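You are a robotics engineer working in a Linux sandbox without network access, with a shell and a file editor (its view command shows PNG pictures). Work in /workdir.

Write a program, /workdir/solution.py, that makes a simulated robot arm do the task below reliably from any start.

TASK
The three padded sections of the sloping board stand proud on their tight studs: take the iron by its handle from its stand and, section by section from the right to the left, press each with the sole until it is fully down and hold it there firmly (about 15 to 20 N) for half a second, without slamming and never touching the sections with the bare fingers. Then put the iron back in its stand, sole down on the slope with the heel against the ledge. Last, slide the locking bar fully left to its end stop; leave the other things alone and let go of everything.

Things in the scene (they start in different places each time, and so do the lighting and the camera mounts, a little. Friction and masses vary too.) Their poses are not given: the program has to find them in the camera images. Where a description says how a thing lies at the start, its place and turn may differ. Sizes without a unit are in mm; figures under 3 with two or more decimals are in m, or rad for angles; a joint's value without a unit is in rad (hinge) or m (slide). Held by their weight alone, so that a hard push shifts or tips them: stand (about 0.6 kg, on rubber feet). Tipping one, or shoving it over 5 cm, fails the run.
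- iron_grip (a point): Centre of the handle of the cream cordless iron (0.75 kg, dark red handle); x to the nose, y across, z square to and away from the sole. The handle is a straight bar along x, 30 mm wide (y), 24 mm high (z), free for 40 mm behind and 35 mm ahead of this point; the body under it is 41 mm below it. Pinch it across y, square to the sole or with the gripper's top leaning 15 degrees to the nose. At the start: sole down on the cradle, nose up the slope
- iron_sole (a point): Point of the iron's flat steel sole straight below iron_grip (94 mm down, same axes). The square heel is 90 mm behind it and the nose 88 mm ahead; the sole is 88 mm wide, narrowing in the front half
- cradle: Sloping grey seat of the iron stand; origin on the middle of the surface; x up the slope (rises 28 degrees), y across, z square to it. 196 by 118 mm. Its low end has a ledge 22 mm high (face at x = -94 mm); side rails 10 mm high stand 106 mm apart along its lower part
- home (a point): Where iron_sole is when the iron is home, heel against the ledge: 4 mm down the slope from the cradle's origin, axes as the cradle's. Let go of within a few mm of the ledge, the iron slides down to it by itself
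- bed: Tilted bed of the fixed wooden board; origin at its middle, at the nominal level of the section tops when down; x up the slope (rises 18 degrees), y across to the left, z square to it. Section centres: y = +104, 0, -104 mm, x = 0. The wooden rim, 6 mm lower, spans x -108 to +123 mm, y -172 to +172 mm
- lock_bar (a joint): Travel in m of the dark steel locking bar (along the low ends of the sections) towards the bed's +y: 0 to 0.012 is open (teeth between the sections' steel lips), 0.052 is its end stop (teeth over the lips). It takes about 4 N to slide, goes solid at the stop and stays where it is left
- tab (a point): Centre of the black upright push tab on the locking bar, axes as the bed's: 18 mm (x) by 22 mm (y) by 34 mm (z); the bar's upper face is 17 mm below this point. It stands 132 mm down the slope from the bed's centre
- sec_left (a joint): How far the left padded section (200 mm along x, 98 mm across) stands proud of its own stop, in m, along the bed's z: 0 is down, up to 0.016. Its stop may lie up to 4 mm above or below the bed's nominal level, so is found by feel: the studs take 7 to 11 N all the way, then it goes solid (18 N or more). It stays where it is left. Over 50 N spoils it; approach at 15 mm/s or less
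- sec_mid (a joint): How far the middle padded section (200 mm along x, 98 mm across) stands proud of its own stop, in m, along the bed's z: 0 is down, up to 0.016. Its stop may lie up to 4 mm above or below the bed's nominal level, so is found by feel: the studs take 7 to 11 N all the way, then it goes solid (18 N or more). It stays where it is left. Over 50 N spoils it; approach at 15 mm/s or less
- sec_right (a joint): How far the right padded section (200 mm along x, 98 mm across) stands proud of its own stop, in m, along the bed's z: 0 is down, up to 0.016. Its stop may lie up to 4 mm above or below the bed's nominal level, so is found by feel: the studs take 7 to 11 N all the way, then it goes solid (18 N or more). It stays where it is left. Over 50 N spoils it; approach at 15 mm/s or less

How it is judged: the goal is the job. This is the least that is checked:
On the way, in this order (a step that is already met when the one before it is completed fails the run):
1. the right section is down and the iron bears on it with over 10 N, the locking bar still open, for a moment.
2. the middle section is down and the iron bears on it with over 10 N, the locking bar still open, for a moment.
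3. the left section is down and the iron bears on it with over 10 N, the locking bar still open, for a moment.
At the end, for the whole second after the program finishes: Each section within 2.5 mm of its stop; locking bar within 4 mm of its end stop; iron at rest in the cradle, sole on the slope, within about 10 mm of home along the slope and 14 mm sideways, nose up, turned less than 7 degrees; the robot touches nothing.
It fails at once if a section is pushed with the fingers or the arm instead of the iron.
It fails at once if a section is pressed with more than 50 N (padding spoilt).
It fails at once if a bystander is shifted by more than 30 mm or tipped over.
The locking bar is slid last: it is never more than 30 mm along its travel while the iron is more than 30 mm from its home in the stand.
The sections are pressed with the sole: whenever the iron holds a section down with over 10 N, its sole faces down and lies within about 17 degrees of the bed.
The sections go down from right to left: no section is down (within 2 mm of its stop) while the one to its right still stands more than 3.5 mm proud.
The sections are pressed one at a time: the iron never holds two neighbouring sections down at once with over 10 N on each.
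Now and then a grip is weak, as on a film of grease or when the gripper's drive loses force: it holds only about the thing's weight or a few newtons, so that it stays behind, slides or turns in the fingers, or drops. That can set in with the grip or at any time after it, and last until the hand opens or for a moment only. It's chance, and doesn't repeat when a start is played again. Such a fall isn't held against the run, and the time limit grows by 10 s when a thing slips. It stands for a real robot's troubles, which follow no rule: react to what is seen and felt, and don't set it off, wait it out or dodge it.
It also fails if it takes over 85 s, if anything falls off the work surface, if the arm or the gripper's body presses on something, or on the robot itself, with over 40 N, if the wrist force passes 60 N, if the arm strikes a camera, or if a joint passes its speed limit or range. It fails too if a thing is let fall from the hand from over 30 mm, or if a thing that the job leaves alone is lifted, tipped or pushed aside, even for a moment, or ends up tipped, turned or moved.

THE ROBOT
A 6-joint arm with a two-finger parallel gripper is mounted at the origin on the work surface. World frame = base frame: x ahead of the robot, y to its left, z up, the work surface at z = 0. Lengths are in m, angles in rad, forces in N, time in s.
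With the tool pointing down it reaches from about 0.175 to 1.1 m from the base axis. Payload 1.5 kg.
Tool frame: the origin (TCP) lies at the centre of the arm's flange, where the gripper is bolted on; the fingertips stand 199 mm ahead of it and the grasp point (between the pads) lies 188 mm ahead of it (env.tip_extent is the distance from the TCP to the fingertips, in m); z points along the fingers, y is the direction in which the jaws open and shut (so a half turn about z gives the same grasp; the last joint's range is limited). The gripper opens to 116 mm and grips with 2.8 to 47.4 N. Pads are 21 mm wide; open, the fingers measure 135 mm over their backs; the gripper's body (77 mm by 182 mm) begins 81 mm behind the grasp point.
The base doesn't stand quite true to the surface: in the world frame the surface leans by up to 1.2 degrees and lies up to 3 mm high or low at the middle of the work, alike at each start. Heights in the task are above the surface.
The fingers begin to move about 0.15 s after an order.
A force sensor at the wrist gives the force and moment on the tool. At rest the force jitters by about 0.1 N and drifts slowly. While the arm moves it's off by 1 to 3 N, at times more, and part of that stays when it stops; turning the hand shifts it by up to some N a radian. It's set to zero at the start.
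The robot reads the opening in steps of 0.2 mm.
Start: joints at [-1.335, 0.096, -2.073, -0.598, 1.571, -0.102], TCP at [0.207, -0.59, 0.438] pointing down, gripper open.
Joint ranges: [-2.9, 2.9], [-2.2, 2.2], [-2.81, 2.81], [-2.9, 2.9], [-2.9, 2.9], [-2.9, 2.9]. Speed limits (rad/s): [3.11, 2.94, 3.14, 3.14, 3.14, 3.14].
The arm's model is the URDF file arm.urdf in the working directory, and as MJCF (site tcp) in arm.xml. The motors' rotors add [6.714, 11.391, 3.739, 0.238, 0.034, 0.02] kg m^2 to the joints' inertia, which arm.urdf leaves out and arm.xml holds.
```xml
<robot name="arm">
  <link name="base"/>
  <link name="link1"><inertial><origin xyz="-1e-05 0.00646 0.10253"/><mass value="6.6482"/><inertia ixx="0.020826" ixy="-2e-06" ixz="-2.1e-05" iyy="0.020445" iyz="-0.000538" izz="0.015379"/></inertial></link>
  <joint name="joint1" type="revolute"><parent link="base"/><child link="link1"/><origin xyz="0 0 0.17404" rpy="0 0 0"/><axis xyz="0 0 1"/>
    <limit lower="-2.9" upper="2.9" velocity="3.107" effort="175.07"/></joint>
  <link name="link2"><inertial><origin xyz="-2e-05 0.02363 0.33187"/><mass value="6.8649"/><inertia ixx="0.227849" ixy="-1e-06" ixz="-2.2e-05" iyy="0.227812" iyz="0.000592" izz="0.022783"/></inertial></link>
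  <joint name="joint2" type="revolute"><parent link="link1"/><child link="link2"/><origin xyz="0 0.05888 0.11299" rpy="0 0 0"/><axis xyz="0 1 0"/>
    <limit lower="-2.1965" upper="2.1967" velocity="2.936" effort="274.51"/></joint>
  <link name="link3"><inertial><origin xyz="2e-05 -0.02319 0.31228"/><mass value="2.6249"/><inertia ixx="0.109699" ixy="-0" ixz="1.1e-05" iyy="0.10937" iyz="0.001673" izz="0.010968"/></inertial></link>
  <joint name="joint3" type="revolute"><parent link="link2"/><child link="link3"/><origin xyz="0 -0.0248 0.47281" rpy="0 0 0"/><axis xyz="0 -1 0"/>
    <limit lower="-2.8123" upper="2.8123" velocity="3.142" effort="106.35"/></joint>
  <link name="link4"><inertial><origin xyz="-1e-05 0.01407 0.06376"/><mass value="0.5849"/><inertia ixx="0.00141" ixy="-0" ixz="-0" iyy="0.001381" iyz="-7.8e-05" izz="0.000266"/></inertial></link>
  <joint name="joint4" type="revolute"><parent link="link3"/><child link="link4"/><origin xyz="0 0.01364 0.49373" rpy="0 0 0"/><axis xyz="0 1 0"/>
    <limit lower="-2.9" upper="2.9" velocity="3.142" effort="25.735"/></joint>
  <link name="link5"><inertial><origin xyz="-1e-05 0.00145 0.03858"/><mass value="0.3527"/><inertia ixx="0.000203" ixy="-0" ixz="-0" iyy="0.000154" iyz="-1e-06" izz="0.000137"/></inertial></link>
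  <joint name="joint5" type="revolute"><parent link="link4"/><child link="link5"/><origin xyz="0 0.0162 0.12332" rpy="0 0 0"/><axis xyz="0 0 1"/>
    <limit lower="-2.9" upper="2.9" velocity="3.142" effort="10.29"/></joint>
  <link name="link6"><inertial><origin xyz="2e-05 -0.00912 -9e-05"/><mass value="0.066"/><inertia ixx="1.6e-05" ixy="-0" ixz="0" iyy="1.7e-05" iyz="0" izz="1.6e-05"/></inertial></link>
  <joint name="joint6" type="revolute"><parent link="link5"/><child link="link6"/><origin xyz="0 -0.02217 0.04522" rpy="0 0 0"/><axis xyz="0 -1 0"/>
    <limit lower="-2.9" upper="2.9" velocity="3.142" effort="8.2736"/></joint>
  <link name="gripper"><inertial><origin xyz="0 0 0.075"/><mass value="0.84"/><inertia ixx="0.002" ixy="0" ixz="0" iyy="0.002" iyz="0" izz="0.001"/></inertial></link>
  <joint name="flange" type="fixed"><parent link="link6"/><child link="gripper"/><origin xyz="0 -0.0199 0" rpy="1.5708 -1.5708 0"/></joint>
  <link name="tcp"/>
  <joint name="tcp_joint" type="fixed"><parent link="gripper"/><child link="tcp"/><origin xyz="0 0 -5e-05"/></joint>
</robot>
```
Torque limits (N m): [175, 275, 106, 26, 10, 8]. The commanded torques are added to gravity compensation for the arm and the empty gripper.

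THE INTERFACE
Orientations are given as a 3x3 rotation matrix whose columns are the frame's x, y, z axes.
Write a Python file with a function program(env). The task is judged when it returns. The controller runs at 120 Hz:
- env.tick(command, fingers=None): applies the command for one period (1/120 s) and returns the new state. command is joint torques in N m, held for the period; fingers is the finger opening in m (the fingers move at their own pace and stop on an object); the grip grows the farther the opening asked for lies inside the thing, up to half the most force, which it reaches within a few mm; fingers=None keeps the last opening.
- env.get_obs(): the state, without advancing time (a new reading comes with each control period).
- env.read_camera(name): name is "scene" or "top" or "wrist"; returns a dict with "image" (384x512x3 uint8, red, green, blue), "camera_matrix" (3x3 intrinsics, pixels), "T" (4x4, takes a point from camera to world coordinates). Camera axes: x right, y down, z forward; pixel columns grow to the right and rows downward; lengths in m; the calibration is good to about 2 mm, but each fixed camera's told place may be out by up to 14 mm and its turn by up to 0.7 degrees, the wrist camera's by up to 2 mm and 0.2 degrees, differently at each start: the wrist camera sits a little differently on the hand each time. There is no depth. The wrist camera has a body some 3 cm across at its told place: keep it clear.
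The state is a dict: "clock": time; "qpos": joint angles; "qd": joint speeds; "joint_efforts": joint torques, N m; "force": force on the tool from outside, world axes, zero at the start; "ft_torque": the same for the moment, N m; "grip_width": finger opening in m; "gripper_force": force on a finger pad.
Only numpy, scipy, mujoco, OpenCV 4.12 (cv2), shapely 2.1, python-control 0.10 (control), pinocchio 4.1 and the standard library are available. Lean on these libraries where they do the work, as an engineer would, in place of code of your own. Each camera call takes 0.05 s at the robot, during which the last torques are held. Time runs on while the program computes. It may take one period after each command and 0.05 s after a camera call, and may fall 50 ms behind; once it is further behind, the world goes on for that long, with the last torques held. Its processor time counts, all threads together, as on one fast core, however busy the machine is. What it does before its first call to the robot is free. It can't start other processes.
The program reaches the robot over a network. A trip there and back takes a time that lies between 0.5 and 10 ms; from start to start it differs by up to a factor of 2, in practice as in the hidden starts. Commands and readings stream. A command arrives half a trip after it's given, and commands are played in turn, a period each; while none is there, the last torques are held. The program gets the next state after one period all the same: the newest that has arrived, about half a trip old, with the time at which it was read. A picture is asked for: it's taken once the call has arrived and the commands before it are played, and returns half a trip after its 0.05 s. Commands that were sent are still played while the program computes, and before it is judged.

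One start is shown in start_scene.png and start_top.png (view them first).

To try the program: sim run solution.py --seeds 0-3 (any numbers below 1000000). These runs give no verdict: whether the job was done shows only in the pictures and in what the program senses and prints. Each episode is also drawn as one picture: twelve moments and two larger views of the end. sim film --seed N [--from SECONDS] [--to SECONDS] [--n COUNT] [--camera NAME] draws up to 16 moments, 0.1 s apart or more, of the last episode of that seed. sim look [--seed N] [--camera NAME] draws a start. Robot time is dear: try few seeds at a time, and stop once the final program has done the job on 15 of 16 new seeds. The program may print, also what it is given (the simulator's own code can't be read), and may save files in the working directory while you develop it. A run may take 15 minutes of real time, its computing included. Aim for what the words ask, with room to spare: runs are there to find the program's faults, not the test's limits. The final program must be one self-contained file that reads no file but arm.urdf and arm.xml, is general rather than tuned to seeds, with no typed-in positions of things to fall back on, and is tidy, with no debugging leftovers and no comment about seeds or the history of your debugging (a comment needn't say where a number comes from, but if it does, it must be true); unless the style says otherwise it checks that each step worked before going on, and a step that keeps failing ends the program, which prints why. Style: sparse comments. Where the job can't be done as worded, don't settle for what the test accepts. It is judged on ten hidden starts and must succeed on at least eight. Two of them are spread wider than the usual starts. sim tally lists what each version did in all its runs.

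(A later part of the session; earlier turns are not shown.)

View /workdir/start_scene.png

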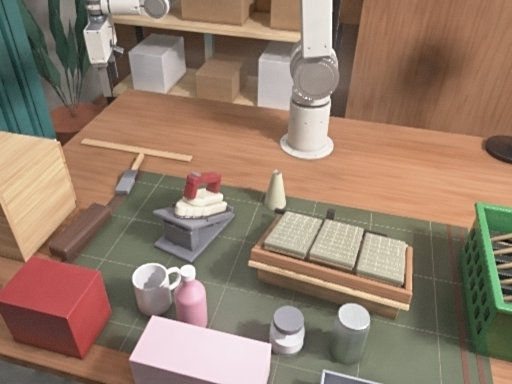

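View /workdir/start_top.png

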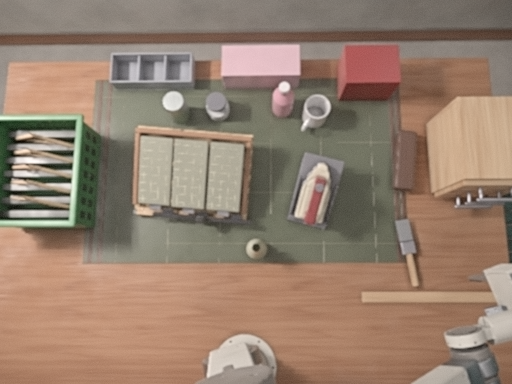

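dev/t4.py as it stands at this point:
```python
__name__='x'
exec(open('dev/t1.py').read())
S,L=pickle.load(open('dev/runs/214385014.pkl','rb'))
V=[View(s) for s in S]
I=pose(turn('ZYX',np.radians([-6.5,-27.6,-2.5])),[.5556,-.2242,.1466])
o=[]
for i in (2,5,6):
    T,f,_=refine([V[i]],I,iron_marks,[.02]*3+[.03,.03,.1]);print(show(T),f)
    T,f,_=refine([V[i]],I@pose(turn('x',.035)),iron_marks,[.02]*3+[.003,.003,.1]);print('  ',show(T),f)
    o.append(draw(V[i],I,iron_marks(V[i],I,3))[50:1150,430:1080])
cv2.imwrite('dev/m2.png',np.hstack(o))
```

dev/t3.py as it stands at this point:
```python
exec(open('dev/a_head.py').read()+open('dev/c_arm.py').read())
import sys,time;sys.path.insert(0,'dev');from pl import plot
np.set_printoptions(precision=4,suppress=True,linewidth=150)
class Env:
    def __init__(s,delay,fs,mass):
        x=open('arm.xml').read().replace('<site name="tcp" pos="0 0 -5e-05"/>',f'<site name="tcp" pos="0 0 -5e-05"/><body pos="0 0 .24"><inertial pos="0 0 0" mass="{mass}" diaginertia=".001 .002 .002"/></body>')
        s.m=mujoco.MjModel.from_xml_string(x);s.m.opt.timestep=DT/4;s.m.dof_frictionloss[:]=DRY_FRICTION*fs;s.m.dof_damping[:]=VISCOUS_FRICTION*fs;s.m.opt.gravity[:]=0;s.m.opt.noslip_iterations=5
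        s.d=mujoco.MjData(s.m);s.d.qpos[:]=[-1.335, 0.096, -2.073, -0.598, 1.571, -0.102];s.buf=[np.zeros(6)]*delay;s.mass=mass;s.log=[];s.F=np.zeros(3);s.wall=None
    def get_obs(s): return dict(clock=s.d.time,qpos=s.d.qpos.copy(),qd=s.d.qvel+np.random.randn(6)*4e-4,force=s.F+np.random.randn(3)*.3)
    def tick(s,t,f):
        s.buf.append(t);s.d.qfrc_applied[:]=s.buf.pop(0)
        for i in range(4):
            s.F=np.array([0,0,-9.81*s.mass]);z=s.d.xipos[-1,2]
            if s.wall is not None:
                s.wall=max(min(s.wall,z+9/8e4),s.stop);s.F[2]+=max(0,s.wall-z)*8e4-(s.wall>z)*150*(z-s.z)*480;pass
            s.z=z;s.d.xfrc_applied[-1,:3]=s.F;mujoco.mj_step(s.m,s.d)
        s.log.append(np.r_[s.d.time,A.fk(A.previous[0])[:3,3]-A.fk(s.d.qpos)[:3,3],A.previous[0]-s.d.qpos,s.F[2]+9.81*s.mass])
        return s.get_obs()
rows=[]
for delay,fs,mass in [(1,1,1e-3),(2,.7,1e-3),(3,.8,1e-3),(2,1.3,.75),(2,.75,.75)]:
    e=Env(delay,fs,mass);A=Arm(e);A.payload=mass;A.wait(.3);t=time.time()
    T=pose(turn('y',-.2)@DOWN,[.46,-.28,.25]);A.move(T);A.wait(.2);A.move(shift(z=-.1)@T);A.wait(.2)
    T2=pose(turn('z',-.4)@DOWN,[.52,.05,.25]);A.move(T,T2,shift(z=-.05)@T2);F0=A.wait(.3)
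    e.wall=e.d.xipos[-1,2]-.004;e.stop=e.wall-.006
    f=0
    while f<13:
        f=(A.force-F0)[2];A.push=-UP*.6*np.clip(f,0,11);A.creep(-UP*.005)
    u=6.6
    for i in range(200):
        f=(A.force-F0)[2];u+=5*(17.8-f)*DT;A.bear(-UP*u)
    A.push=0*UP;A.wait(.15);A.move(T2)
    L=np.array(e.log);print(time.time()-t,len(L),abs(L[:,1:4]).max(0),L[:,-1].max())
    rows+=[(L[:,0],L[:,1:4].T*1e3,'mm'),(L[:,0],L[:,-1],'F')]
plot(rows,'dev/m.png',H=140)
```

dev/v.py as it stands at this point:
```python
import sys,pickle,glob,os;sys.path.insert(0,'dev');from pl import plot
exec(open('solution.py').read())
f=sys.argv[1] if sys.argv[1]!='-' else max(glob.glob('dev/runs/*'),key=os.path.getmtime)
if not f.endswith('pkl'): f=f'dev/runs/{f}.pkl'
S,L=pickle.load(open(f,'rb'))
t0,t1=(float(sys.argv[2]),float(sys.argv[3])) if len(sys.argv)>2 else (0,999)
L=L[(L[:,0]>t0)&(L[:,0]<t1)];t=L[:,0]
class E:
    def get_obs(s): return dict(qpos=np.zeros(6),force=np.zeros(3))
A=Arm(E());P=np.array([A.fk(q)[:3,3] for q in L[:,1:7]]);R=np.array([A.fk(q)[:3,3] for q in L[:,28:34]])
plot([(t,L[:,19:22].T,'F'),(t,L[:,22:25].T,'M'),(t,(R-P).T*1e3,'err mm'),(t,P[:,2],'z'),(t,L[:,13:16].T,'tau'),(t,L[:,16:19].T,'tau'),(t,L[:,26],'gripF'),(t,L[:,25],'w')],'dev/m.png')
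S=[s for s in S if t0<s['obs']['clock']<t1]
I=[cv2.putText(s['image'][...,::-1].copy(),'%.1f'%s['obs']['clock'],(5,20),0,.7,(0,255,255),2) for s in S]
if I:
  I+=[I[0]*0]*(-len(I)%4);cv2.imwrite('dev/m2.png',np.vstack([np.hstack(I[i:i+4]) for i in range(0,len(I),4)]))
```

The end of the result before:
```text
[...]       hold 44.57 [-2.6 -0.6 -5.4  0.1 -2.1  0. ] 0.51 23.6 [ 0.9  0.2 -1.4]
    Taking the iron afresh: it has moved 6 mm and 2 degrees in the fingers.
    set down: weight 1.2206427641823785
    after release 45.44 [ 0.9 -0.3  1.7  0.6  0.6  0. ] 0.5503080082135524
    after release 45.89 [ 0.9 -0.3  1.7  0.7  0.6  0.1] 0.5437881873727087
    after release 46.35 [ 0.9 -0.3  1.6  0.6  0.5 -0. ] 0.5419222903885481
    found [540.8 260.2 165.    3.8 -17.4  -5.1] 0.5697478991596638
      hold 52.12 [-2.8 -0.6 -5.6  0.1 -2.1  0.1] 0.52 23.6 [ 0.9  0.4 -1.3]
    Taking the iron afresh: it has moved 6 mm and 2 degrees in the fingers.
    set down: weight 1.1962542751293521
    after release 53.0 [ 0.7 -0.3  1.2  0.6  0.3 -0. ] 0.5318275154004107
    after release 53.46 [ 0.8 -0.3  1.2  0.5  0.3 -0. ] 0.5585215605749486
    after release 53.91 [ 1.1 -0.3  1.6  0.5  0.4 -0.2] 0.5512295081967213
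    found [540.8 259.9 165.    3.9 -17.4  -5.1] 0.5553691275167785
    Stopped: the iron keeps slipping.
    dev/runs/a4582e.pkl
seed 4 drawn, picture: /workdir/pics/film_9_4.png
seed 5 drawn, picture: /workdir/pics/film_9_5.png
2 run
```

```bash
cd /workdir; export OMP_NUM_THREADS=1; python dev/v.py a4582e 19 31; cat > dev/t4.py <<'E'
__name__='x'
exec(open('dev/t1.py').read())
exec(open('dev/c_arm.py').read())
class E:
    def get_obs(s): return dict(qpos=np.zeros(6),force=np.zeros(3))
A=Arm(E());G=pose(turn("y", np.radians(15)) @ DOWN, (0, 0, -0.010))
o=[]
for f,t in (('087107',11.2),('a4582e',13.2),('a4582e',29.4)):
    S,L=pickle.load(open(f'dev/runs/{f}.pkl','rb'))
    s=min(S,key=lambda s:abs(s['obs']['clock']-t));v=View(s);H=A.fk(s['obs']['qpos']);print(s['camera_matrix'].ravel(),show(inv(H)@s['T']))
    T,fit,_=refine([v],H@inv(G),iron_marks,[.02,.003,.02,.01,.3,.01],(8,4,3));print(show(G@inv(H)@T),fit)
    o.append(draw(v,T,iron_marks(v,T,3))[50:1150,430:1080])
cv2.imwrite('dev/m.png',np.hstack(o))
E
python dev/t4.py
```

View /workdir/dev/m.png

View /workdir/dev/m2.png

```text
[359.2151   0.     256.5584   0.     359.2151 190.9472   0.       0.       1.    ] [  82.59    6.72 -168.     90.02   -0.03  -16.18]
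[-3.09 -0.44 -6.86 -0.03 -0.37 -0.09] 0.5492125984251969
[359.2151   0.     256.5584   0.     359.2151 190.9472   0.       0.       1.    ] [  82.6     6.73 -168.     90.02   -0.03  -16.18]
[-0.49 -0.71 -1.53 -0.18 -0.96 -0.55] 0.5354330708661418
[359.2151   0.     256.5584   0.     359.2151 190.9472   0.       0.       1.    ] [  82.61    6.75 -168.03   90.04   -0.04  -16.17]
[-1.62 -0.96 -2.81  0.33 -1.32  0.4 ] 0.5058365758754864
```

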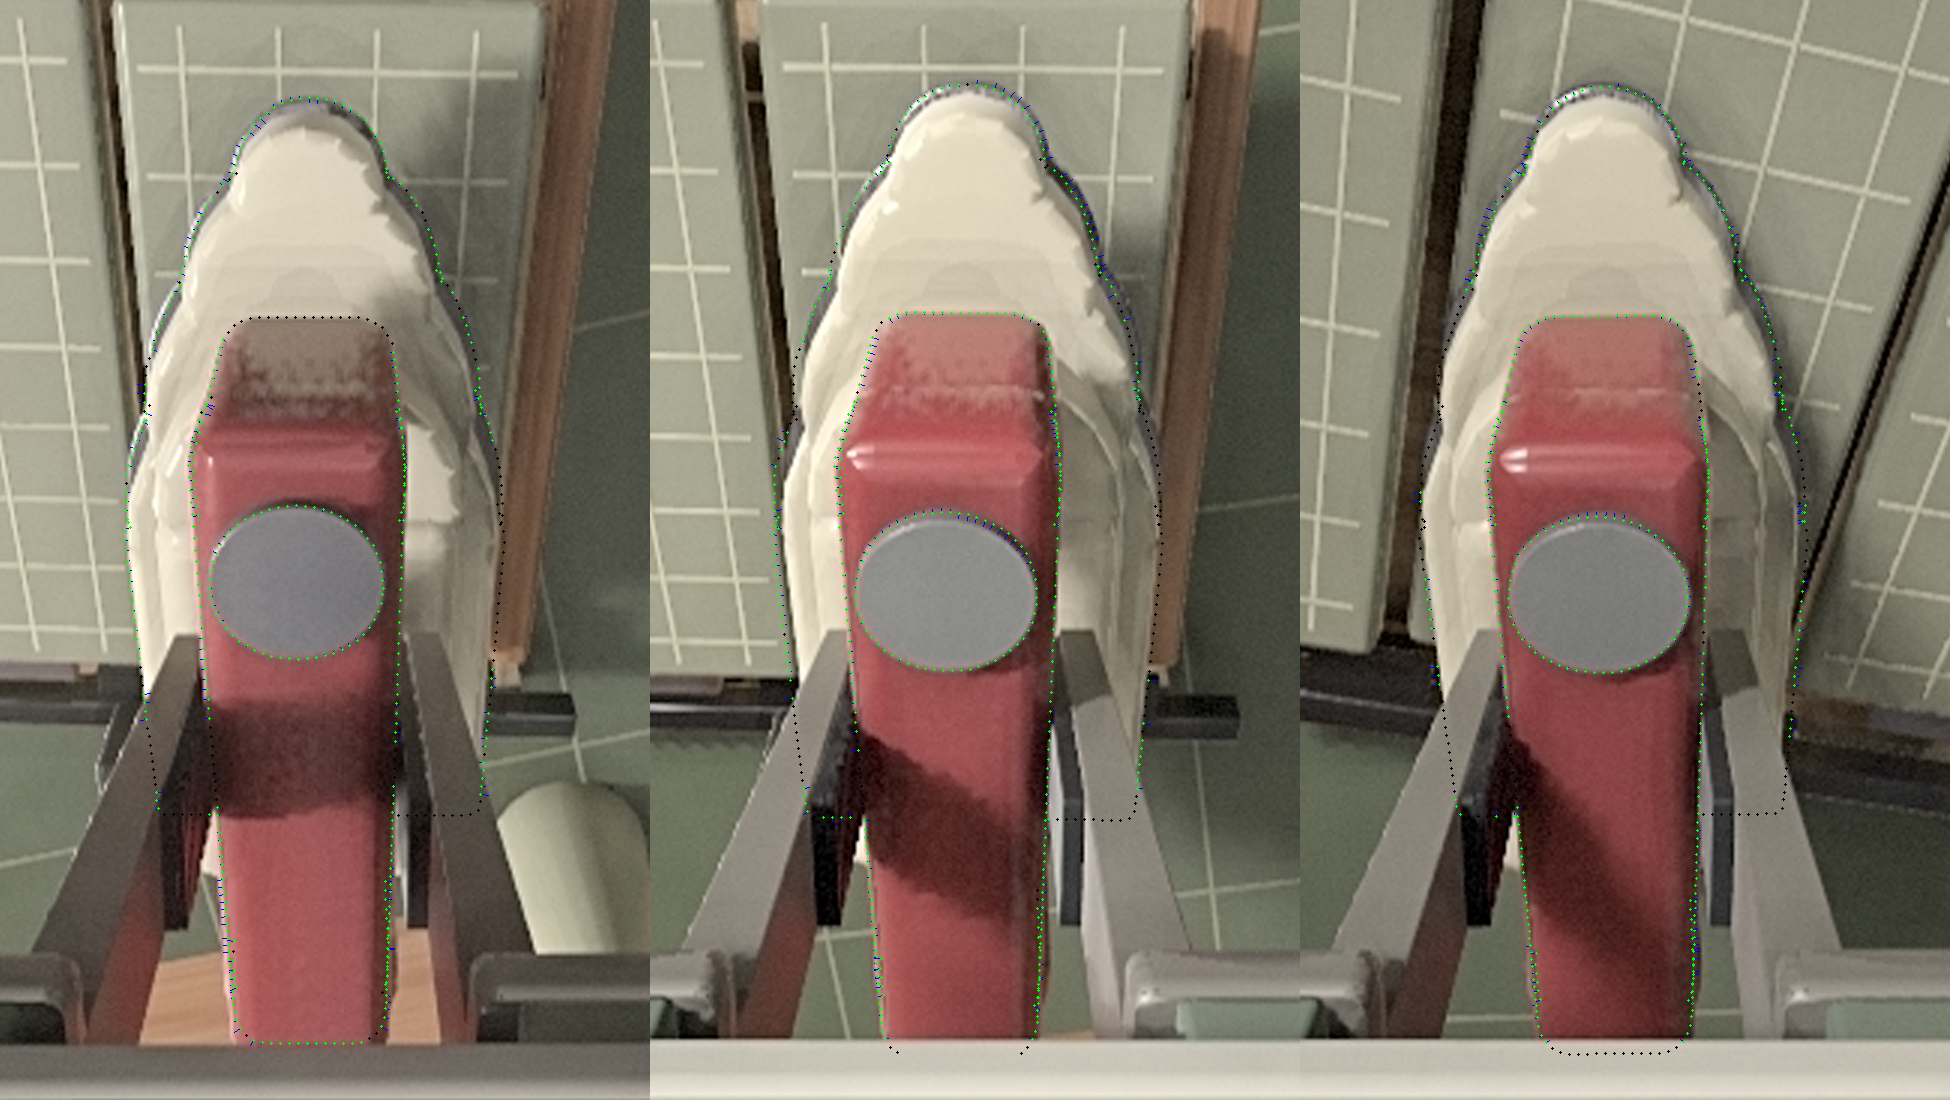

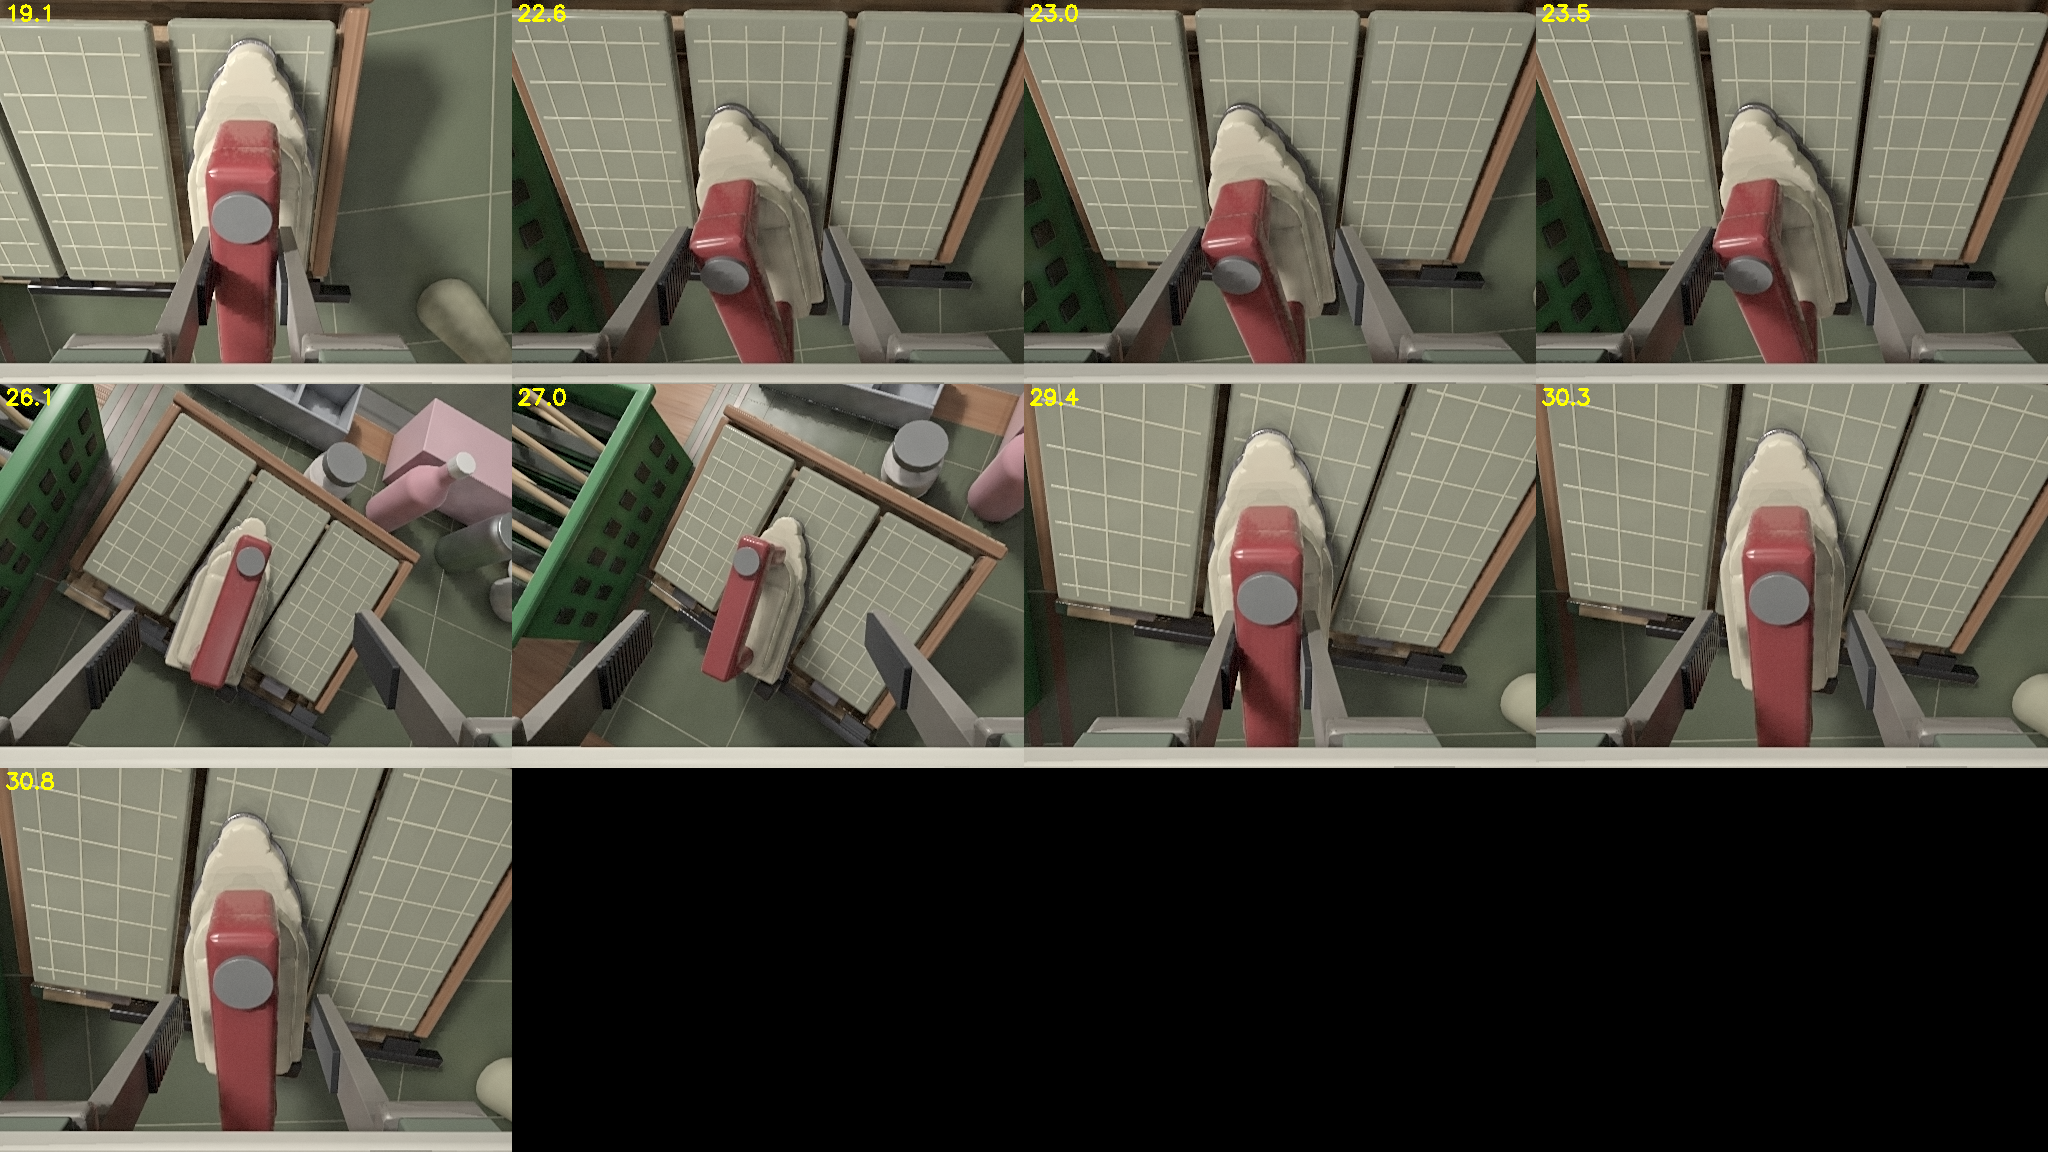

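```bash
cd /workdir; export OMP_NUM_THREADS=1; sim film --seed 5 --from 21.5 --to 22.6 --n 12 --camera wrist; cat > dev/t5.py <<'E'
__name__='x'
exec(open('dev/t1.py').read())
exec(open('dev/c_arm.py').read())
import glob
class E:
    def get_obs(s): return dict(qpos=np.zeros(6),force=np.zeros(3))
A=Arm(E());G=pose(turn("y", np.radians(15)) @ DOWN, (0, 0, -0.010))
for f in sorted(glob.glob('dev/runs/*')):
    S,L=pickle.load(open(f,'rb'));print(f)
    B,_=spot(BOARD_LOOK,View(S[1]),PAD_HEIGHT,BED_SLOPE);vs=[View(s) for s in S[3:5]]
    B,_=home_in(BOARD_LOOK,vs,B,BED_SLOPE);B,fit,h=refine(vs,B,grid_marks,[0.02] * 3 + [0.015, 0.015, 0.1], sections=True)
    print([show(inv(B)@refine([v],B,grid_marks,[.02]*3+[.001,.001,.1],sections=True)[0]) for v in vs])
    for s in S:
        if abs(s['obs']['grip_width']-.03)>.001: continue
        v=View(s);H=A.fk(s['obs']['qpos']);T=H@inv(G)
        T=refine([v],T,iron_marks,[.02,.003,.02,.01,.3,.01],(8,4,3))[0]
        m=iron_marks(v,T,3);p,n,o,ok=m[3];u=(v.project(apply(T,p))+n*o[:,None])[ok]
        e=cv2.fitEllipse(u.astype(np.float32))
        print('  %.1f'%s['obs']['clock'],show(G@inv(H)@T),np.round(np.r_[e[0],e[1]],1),[round(float(np.median(o[ok])),1) if ok.any() else None for p,n,o,ok in m])
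E
python dev/t5.py
```

```text
picture: /workdir/pics/part_0_5.png
dev/runs/087107.pkl
[array([-0.01, -0.27, -0.4 ,  0.  ,  0.  , -0.  ]), array([-0.02,  0.17, -0.76,  0.01, -0.  , -0.  ])]
  8.4 [-1.28 -0.26 -3.2  -0.21 -1.73 -0.7 ] [240.3 214.1  50.7  59.5] [0.2, 2.5, -0.1, -0.7, -0.1, 1.1, 0.3, 0.3, 0.0]
  9.0 [-0.58 -0.3  -1.36 -0.12 -0.61 -0.74] [240.3 213.3  51.   59.6] [0.0, 1.9, -0.3, -1.0, 1.5, 1.8, 0.9, 0.3, 0.3]
  11.2 [-3.09 -0.44 -6.86 -0.03 -0.37 -0.09] [241.7 210.4  50.8  58.2] [0.3, 1.5, 0.1, -0.2, -0.6, -0.6, 0.5, 0.1, -0.2]
  16.9 [-2.42 -0.29 -5.03 -0.26 -1.68 -0.31] [241.4 213.6  50.2  58.5] [0.1, 1.4, -0.0, -0.5, -0.3, -0.2, 0.1, 0.6, 0.3]
  26.9 [-2.25 -0.03 -2.4  -0.18 -0.26 -0.87] [239.8 215.2  50.7  59.6] [0.1, 1.3, 0.4, -0.5, 0.3, 0.6, 0.7, -0.0, 0.2]
  34.4 [-2.85  0.01 -2.38 -0.02  1.65 -1.17] [238.9 214.1  50.3  59.5] [0.1, 1.1, 0.0, -0.4, 0.0, 0.1, 0.2, 0.5, -0.0]
  35.0 [-2.62 -0.03 -2.55  0.07  1.4  -1.19] [238.9 213.6  50.6  59.3] [0.1, 0.9, -0.0, -0.5, 0.5, -1.1, 1.1, -0.4, -0.3]
  36.1 [-3.14 -0.02 -3.91  0.02  0.48 -2.06] [238.9 213.7  50.4  59.3] [0.2, 1.3, -0.7, -0.4, -1.3, 0.4, -0.8, 0.5, -0.3]
  40.9 [-3.94  0.26 -3.25 -0.62  0.23 -0.71] [239.9 217.1  49.4  59.9] [0.0, 1.2, 0.2, -0.2, 1.9, 1.8, -1.4, -0.6, -0.2]
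  42.6 [-3.3   0.08 -2.87  0.1   1.38 -0.69] [239.2 214.6  50.4  59.1] [0.1, 1.1, 0.4, -0.4, 2.0, 2.1, 0.9, -0.8, 1.1]
  47.3 [-3.31  0.04 -2.64 -0.51 -0.28 -1.4 ] [239.9 217.6  49.4  59.7] [0.0, 0.8, 0.8, -0.2, 0.2, -0.2, -0.5, 0.4, 1.0]
  50.3 [-1.22 -0.25 -2.07 -0.19 -1.1  -2.02] [239.1 214.8  50.5  59.3] [0.2, 0.9, -0.4, -1.0, -0.0, 0.7, 0.4, 2.0, -0.0]
dev/runs/214138565.pkl
[array([-0.02,  0.03, -0.03, -0.01, -0.  , -0.  ]), array([-0.02, -0.05, -0.13, -0.01,  0.  , -0.  ])]
  8.9 [-1.22 -0.74 -1.24 -0.39 -0.29 -0.09] [241.8 214.7  51.1  60.9] [0.1, 1.2, 0.3, -0.6, -0.4, -0.3, -0.1, 0.3, 0.2]
  9.4 [-1.08 -0.72 -0.86 -0.42  0.34 -0.07] [241.9 213.8  51.3  60.7] [-0.0, 1.1, 0.2, -0.6, 0.1, -0.3, -0.2, 0.2, 0.1]
  11.7 [-1.17 -0.83 -0.73 -0.31  0.6  -0.33] [242.7 214.2  51.5  60.6] [0.1, 1.2, 0.2, -0.5, 1.2, -1.3, -0.6, -0.1, 0.4]
  19.3 [-1.34 -0.78 -1.14 -0.31  0.42 -0.45] [242.6 214.3  51.4  60.8] [0.2, 0.9, 0.3, -0.5, 0.3, -0.6, -0.9, -0.4, 0.5]
  20.2 [-1.46 -0.79 -1.08 -0.3   0.4  -0.38] [242.6 214.2  51.6  60.6] [0.1, 0.8, 0.3, -0.6, 0.3, 0.7, -0.9, -0.2, 0.5]
  27.8 [-1.71 -0.72 -1.35 -0.28 -0.14 -0.63] [242.4 215.   51.4  60.2] [0.1, 1.2, 0.2, -0.7, 0.5, -0.9, -1.1, -0.2, 0.5]
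  28.8 [-1.35 -0.71 -1.25 -0.28 -0.   -0.19] [242.7 214.1  51.9  60.7] [0.0, 1.1, 0.4, -0.5, 1.2, 0.1, -0.6, -0.1, 0.5]
  36.4 [-1.62 -0.69 -1.39 -0.28 -0.46 -0.56] [242.6 215.2  51.6  60.6] [0.1, 1.2, 0.3, -0.5, -1.0, -0.5, -0.7, -0.2, 0.5]
  39.2 [-1.17 -0.76 -1.17 -0.36  0.21 -0.14] [241.9 213.9  51.3  60.6] [0.1, 1.2, 0.3, -0.6, -0.3, -0.2, -0.1, 0.0, 0.2]
dev/runs/214385013.pkl
[array([ 0.05, -0.17,  0.43, -0.02,  0.  , -0.  ]), array([-0.1 ,  0.09, -1.08, -0.04, -0.  , -0.  ])]
  8.6 [-1.13 -0.54 -0.6  -0.41 -0.68  0.57] [242.1 215.8  51.7  62.2] [-0.0, 1.3, 0.5, -0.4, -0.1, 1.0, 0.2, 0.4, -0.2]
  9.2 [-0.75 -0.56 -0.11 -0.35  0.04  0.39] [242.1 214.8  52.   62.7] [-0.2, 1.1, 0.4, -0.1, 0.3, 1.6, -0.0, 0.1, 0.0]
  11.5 [-1.47 -0.57 -1.   -0.41 -0.25  0.42] [242.4 215.4  51.6  61.6] [-0.1, 1.5, 0.5, -0.3, 0.1, 1.5, -1.0, -0.6, 0.4]
  18.4 [-1.46 -0.55 -0.96 -0.4  -0.94  0.21] [242.1 216.4  51.4  61.9] [0.0, 1.5, 0.6, -0.3, -0.9, -0.3, -0.1, -0.8, 0.0]
  19.9 [-1.61 -0.5  -1.42 -0.41 -0.67  0.43] [242.3 215.5  51.7  61.6] [0.0, 1.2, 0.5, -0.2, 0.1, 1.2, -0.4, 0.2, 0.1]
  25.1 [-1.81 -0.48 -1.27 -0.42 -1.4   0.17] [241.8 217.3  51.3  61.9] [-0.0, 1.5, 0.5, -0.2, 0.2, -0.6, -0.4, -0.5, 0.2]
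  26.6 [-1.42 -0.49 -1.   -0.38 -0.7   0.25] [242.2 215.9  51.7  62.1] [-0.1, 1.4, 0.5, -0.2, 2.0, 0.4, -0.5, -0.7, 0.1]
  30.5 [-1.66 -0.42 -1.1  -0.41 -1.38  0.16] [242.  217.2  51.3  62.3] [-0.0, 1.4, 0.4, -0.2, 2.5, 0.6, 0.7, 0.3, 0.1]
  33.6 [-0.52 -0.61  0.3  -0.37 -0.08  0.16] [242.2 215.2  51.8  62.2] [-0.3, 1.2, 0.2, -0.3, 0.6, 0.7, 1.0, 1.1, -0.2]
dev/runs/214385014.pkl
[array([-0.08, -0.08, -0.25, -0.01,  0.  , -0.  ]), array([ 0.07, -0.  ,  0.04, -0.  , -0.  , -0.  ])]
  8.7 [-0.13  0.73  0.25 -0.06 -0.47  0.86] [239.  215.3  55.5  62.9] [-0.4, -0.0, 0.5, 0.8, -0.1, 0.7, 0.1, -0.8, -0.0]
  9.2 [-5.03  0.87 -6.49 -0.04 -0.07  0.19] [239.3 215.   52.5  58.9] [-0.3, 0.3, 0.4, 0.5, -0.6, 0.9, -0.5, -0.8, 0.1]
  16.4 [-0.59  0.87 -0.61 -0.44 -0.29  0.68] [238.9 214.7  55.   61.9] [-0.5, 0.3, 0.5, 0.6, 0.4, 1.9, -0.8, -1.3, -0.2]
  16.9 [-0.91  0.9  -1.56 -0.33 -0.01  0.61] [238.8 213.8  55.2  61.7] [-0.2, 0.6, 0.5, 0.7, -0.9, 1.8, -1.2, -1.1, 0.0]
  19.2 [-1.05  0.91 -1.81 -0.23 -0.48 -0.17] [238.6 214.2  55.   61.4] [-0.3, -0.1, 0.3, 0.7, -0.5, 0.9, 0.3, -0.4, -0.4]
  25.7 [-0.58  1.01 -0.21 -0.35 -0.29 -0.37] [237.7 215.1  54.9  61.5] [-0.3, 0.9, 0.2, 0.4, -1.9, 0.2, -1.0, -1.0, 0.1]
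  27.2 [-0.97  0.94 -1.2  -0.06 -0.14 -0.12] [238.1 214.4  55.1  61.6] [-0.3, 0.7, 0.1, 0.7, 0.5, 1.7, -0.9, -1.1, 0.1]
  31.4 [-1.36  1.02 -2.02 -0.06 -0.54 -0.56] [237.7 214.9  54.8  61.4] [-0.2, 0.7, 0.3, 0.6, -2.2, 1.1, -0.7, -1.1, -0.0]
  32.9 [-1.16  0.98 -1.61 -0.   -0.27 -0.38] [238.  214.4  55.   61.4] [-0.2, 0.3, 0.1, 0.7, 2.5, 0.5, -0.6, -1.4, 0.0]
  39.2 [-1.14  1.05 -1.43 -0.13 -0.35 -0.63] [237.7 214.9  54.9  61.7] [-0.1, 0.4, 0.2, 0.7, -2.0, 1.8, -0.3, -1.3, -0.1]
  42.1 [-1.    0.95 -1.62 -0.2  -0.07 -0.33] [238.  214.   55.2  61.7] [0.0, 0.6, 0.5, 0.7, -1.5, 0.0, -0.8, -1.2, -0.2]
dev/runs/a4582e.pkl
[array([ 0.04, -0.12,  0.18,  0.01,  0.  , -0.  ]), array([-0.05,  0.1 , -0.69, -0.03,  0.  , -0.  ])]
  9.7 [-0.84 -0.81 -2.12 -0.05 -1.44 -0.42] [241.  213.9  52.8  60.8] [0.2, 1.1, -0.3, -0.1, -0.3, 1.2, 0.7, 0.3, -0.0]
  10.2 [-0.51 -0.86 -1.58  0.02 -0.7  -0.4 ] [241.1 213.1  53.   60.5] [-0.0, 1.1, -0.3, -0.1, -0.4, 1.0, 0.4, 0.7, 0.1]
  13.3 [-0.49 -0.71 -1.53 -0.18 -0.96 -0.55] [240.9 213.6  52.5  60.9] [0.1, 0.7, -0.5, -0.0, -0.5, 0.1, -0.1, 1.3, 0.6]
  19.1 [-0.05 -0.73 -0.43 -0.28 -2.86 -0.97] [241.  217.5  51.8  61.2] [-0.0, 0.9, -1.0, -0.0, 0.6, 0.2, 0.3, 0.5, 0.6]
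  29.4 [-1.62 -0.96 -2.81  0.33 -1.32  0.4 ] [242.3 214.2  52.9  60.6] [-0.0, 1.8, -0.3, 0.2, 0.5, -0.4, 0.5, 1.6, 1.1]
  37.0 [-1.66 -0.87 -3.44  0.37 -1.38  0.08] [241.7 213.4  52.9  60.4] [-0.0, 1.4, -0.3, 0.2, 0.9, 0.0, 1.1, 0.2, 0.6]
  44.6 [-1.43 -0.91 -3.24  0.4  -1.28  0.02] [241.7 213.1  52.9  60.4] [0.0, 1.5, -0.5, 0.1, 0.2, -1.0, 1.0, 1.4, 0.9]
  52.1 [-1.48 -0.92 -3.16  0.44 -1.24  0.16] [241.7 213.3  52.8  60.4] [-0.0, 1.5, -0.4, 0.1, -0.8, -1.8, 1.3, 1.2, 0.4]
```

View /workdir/pics/part_0_5.png

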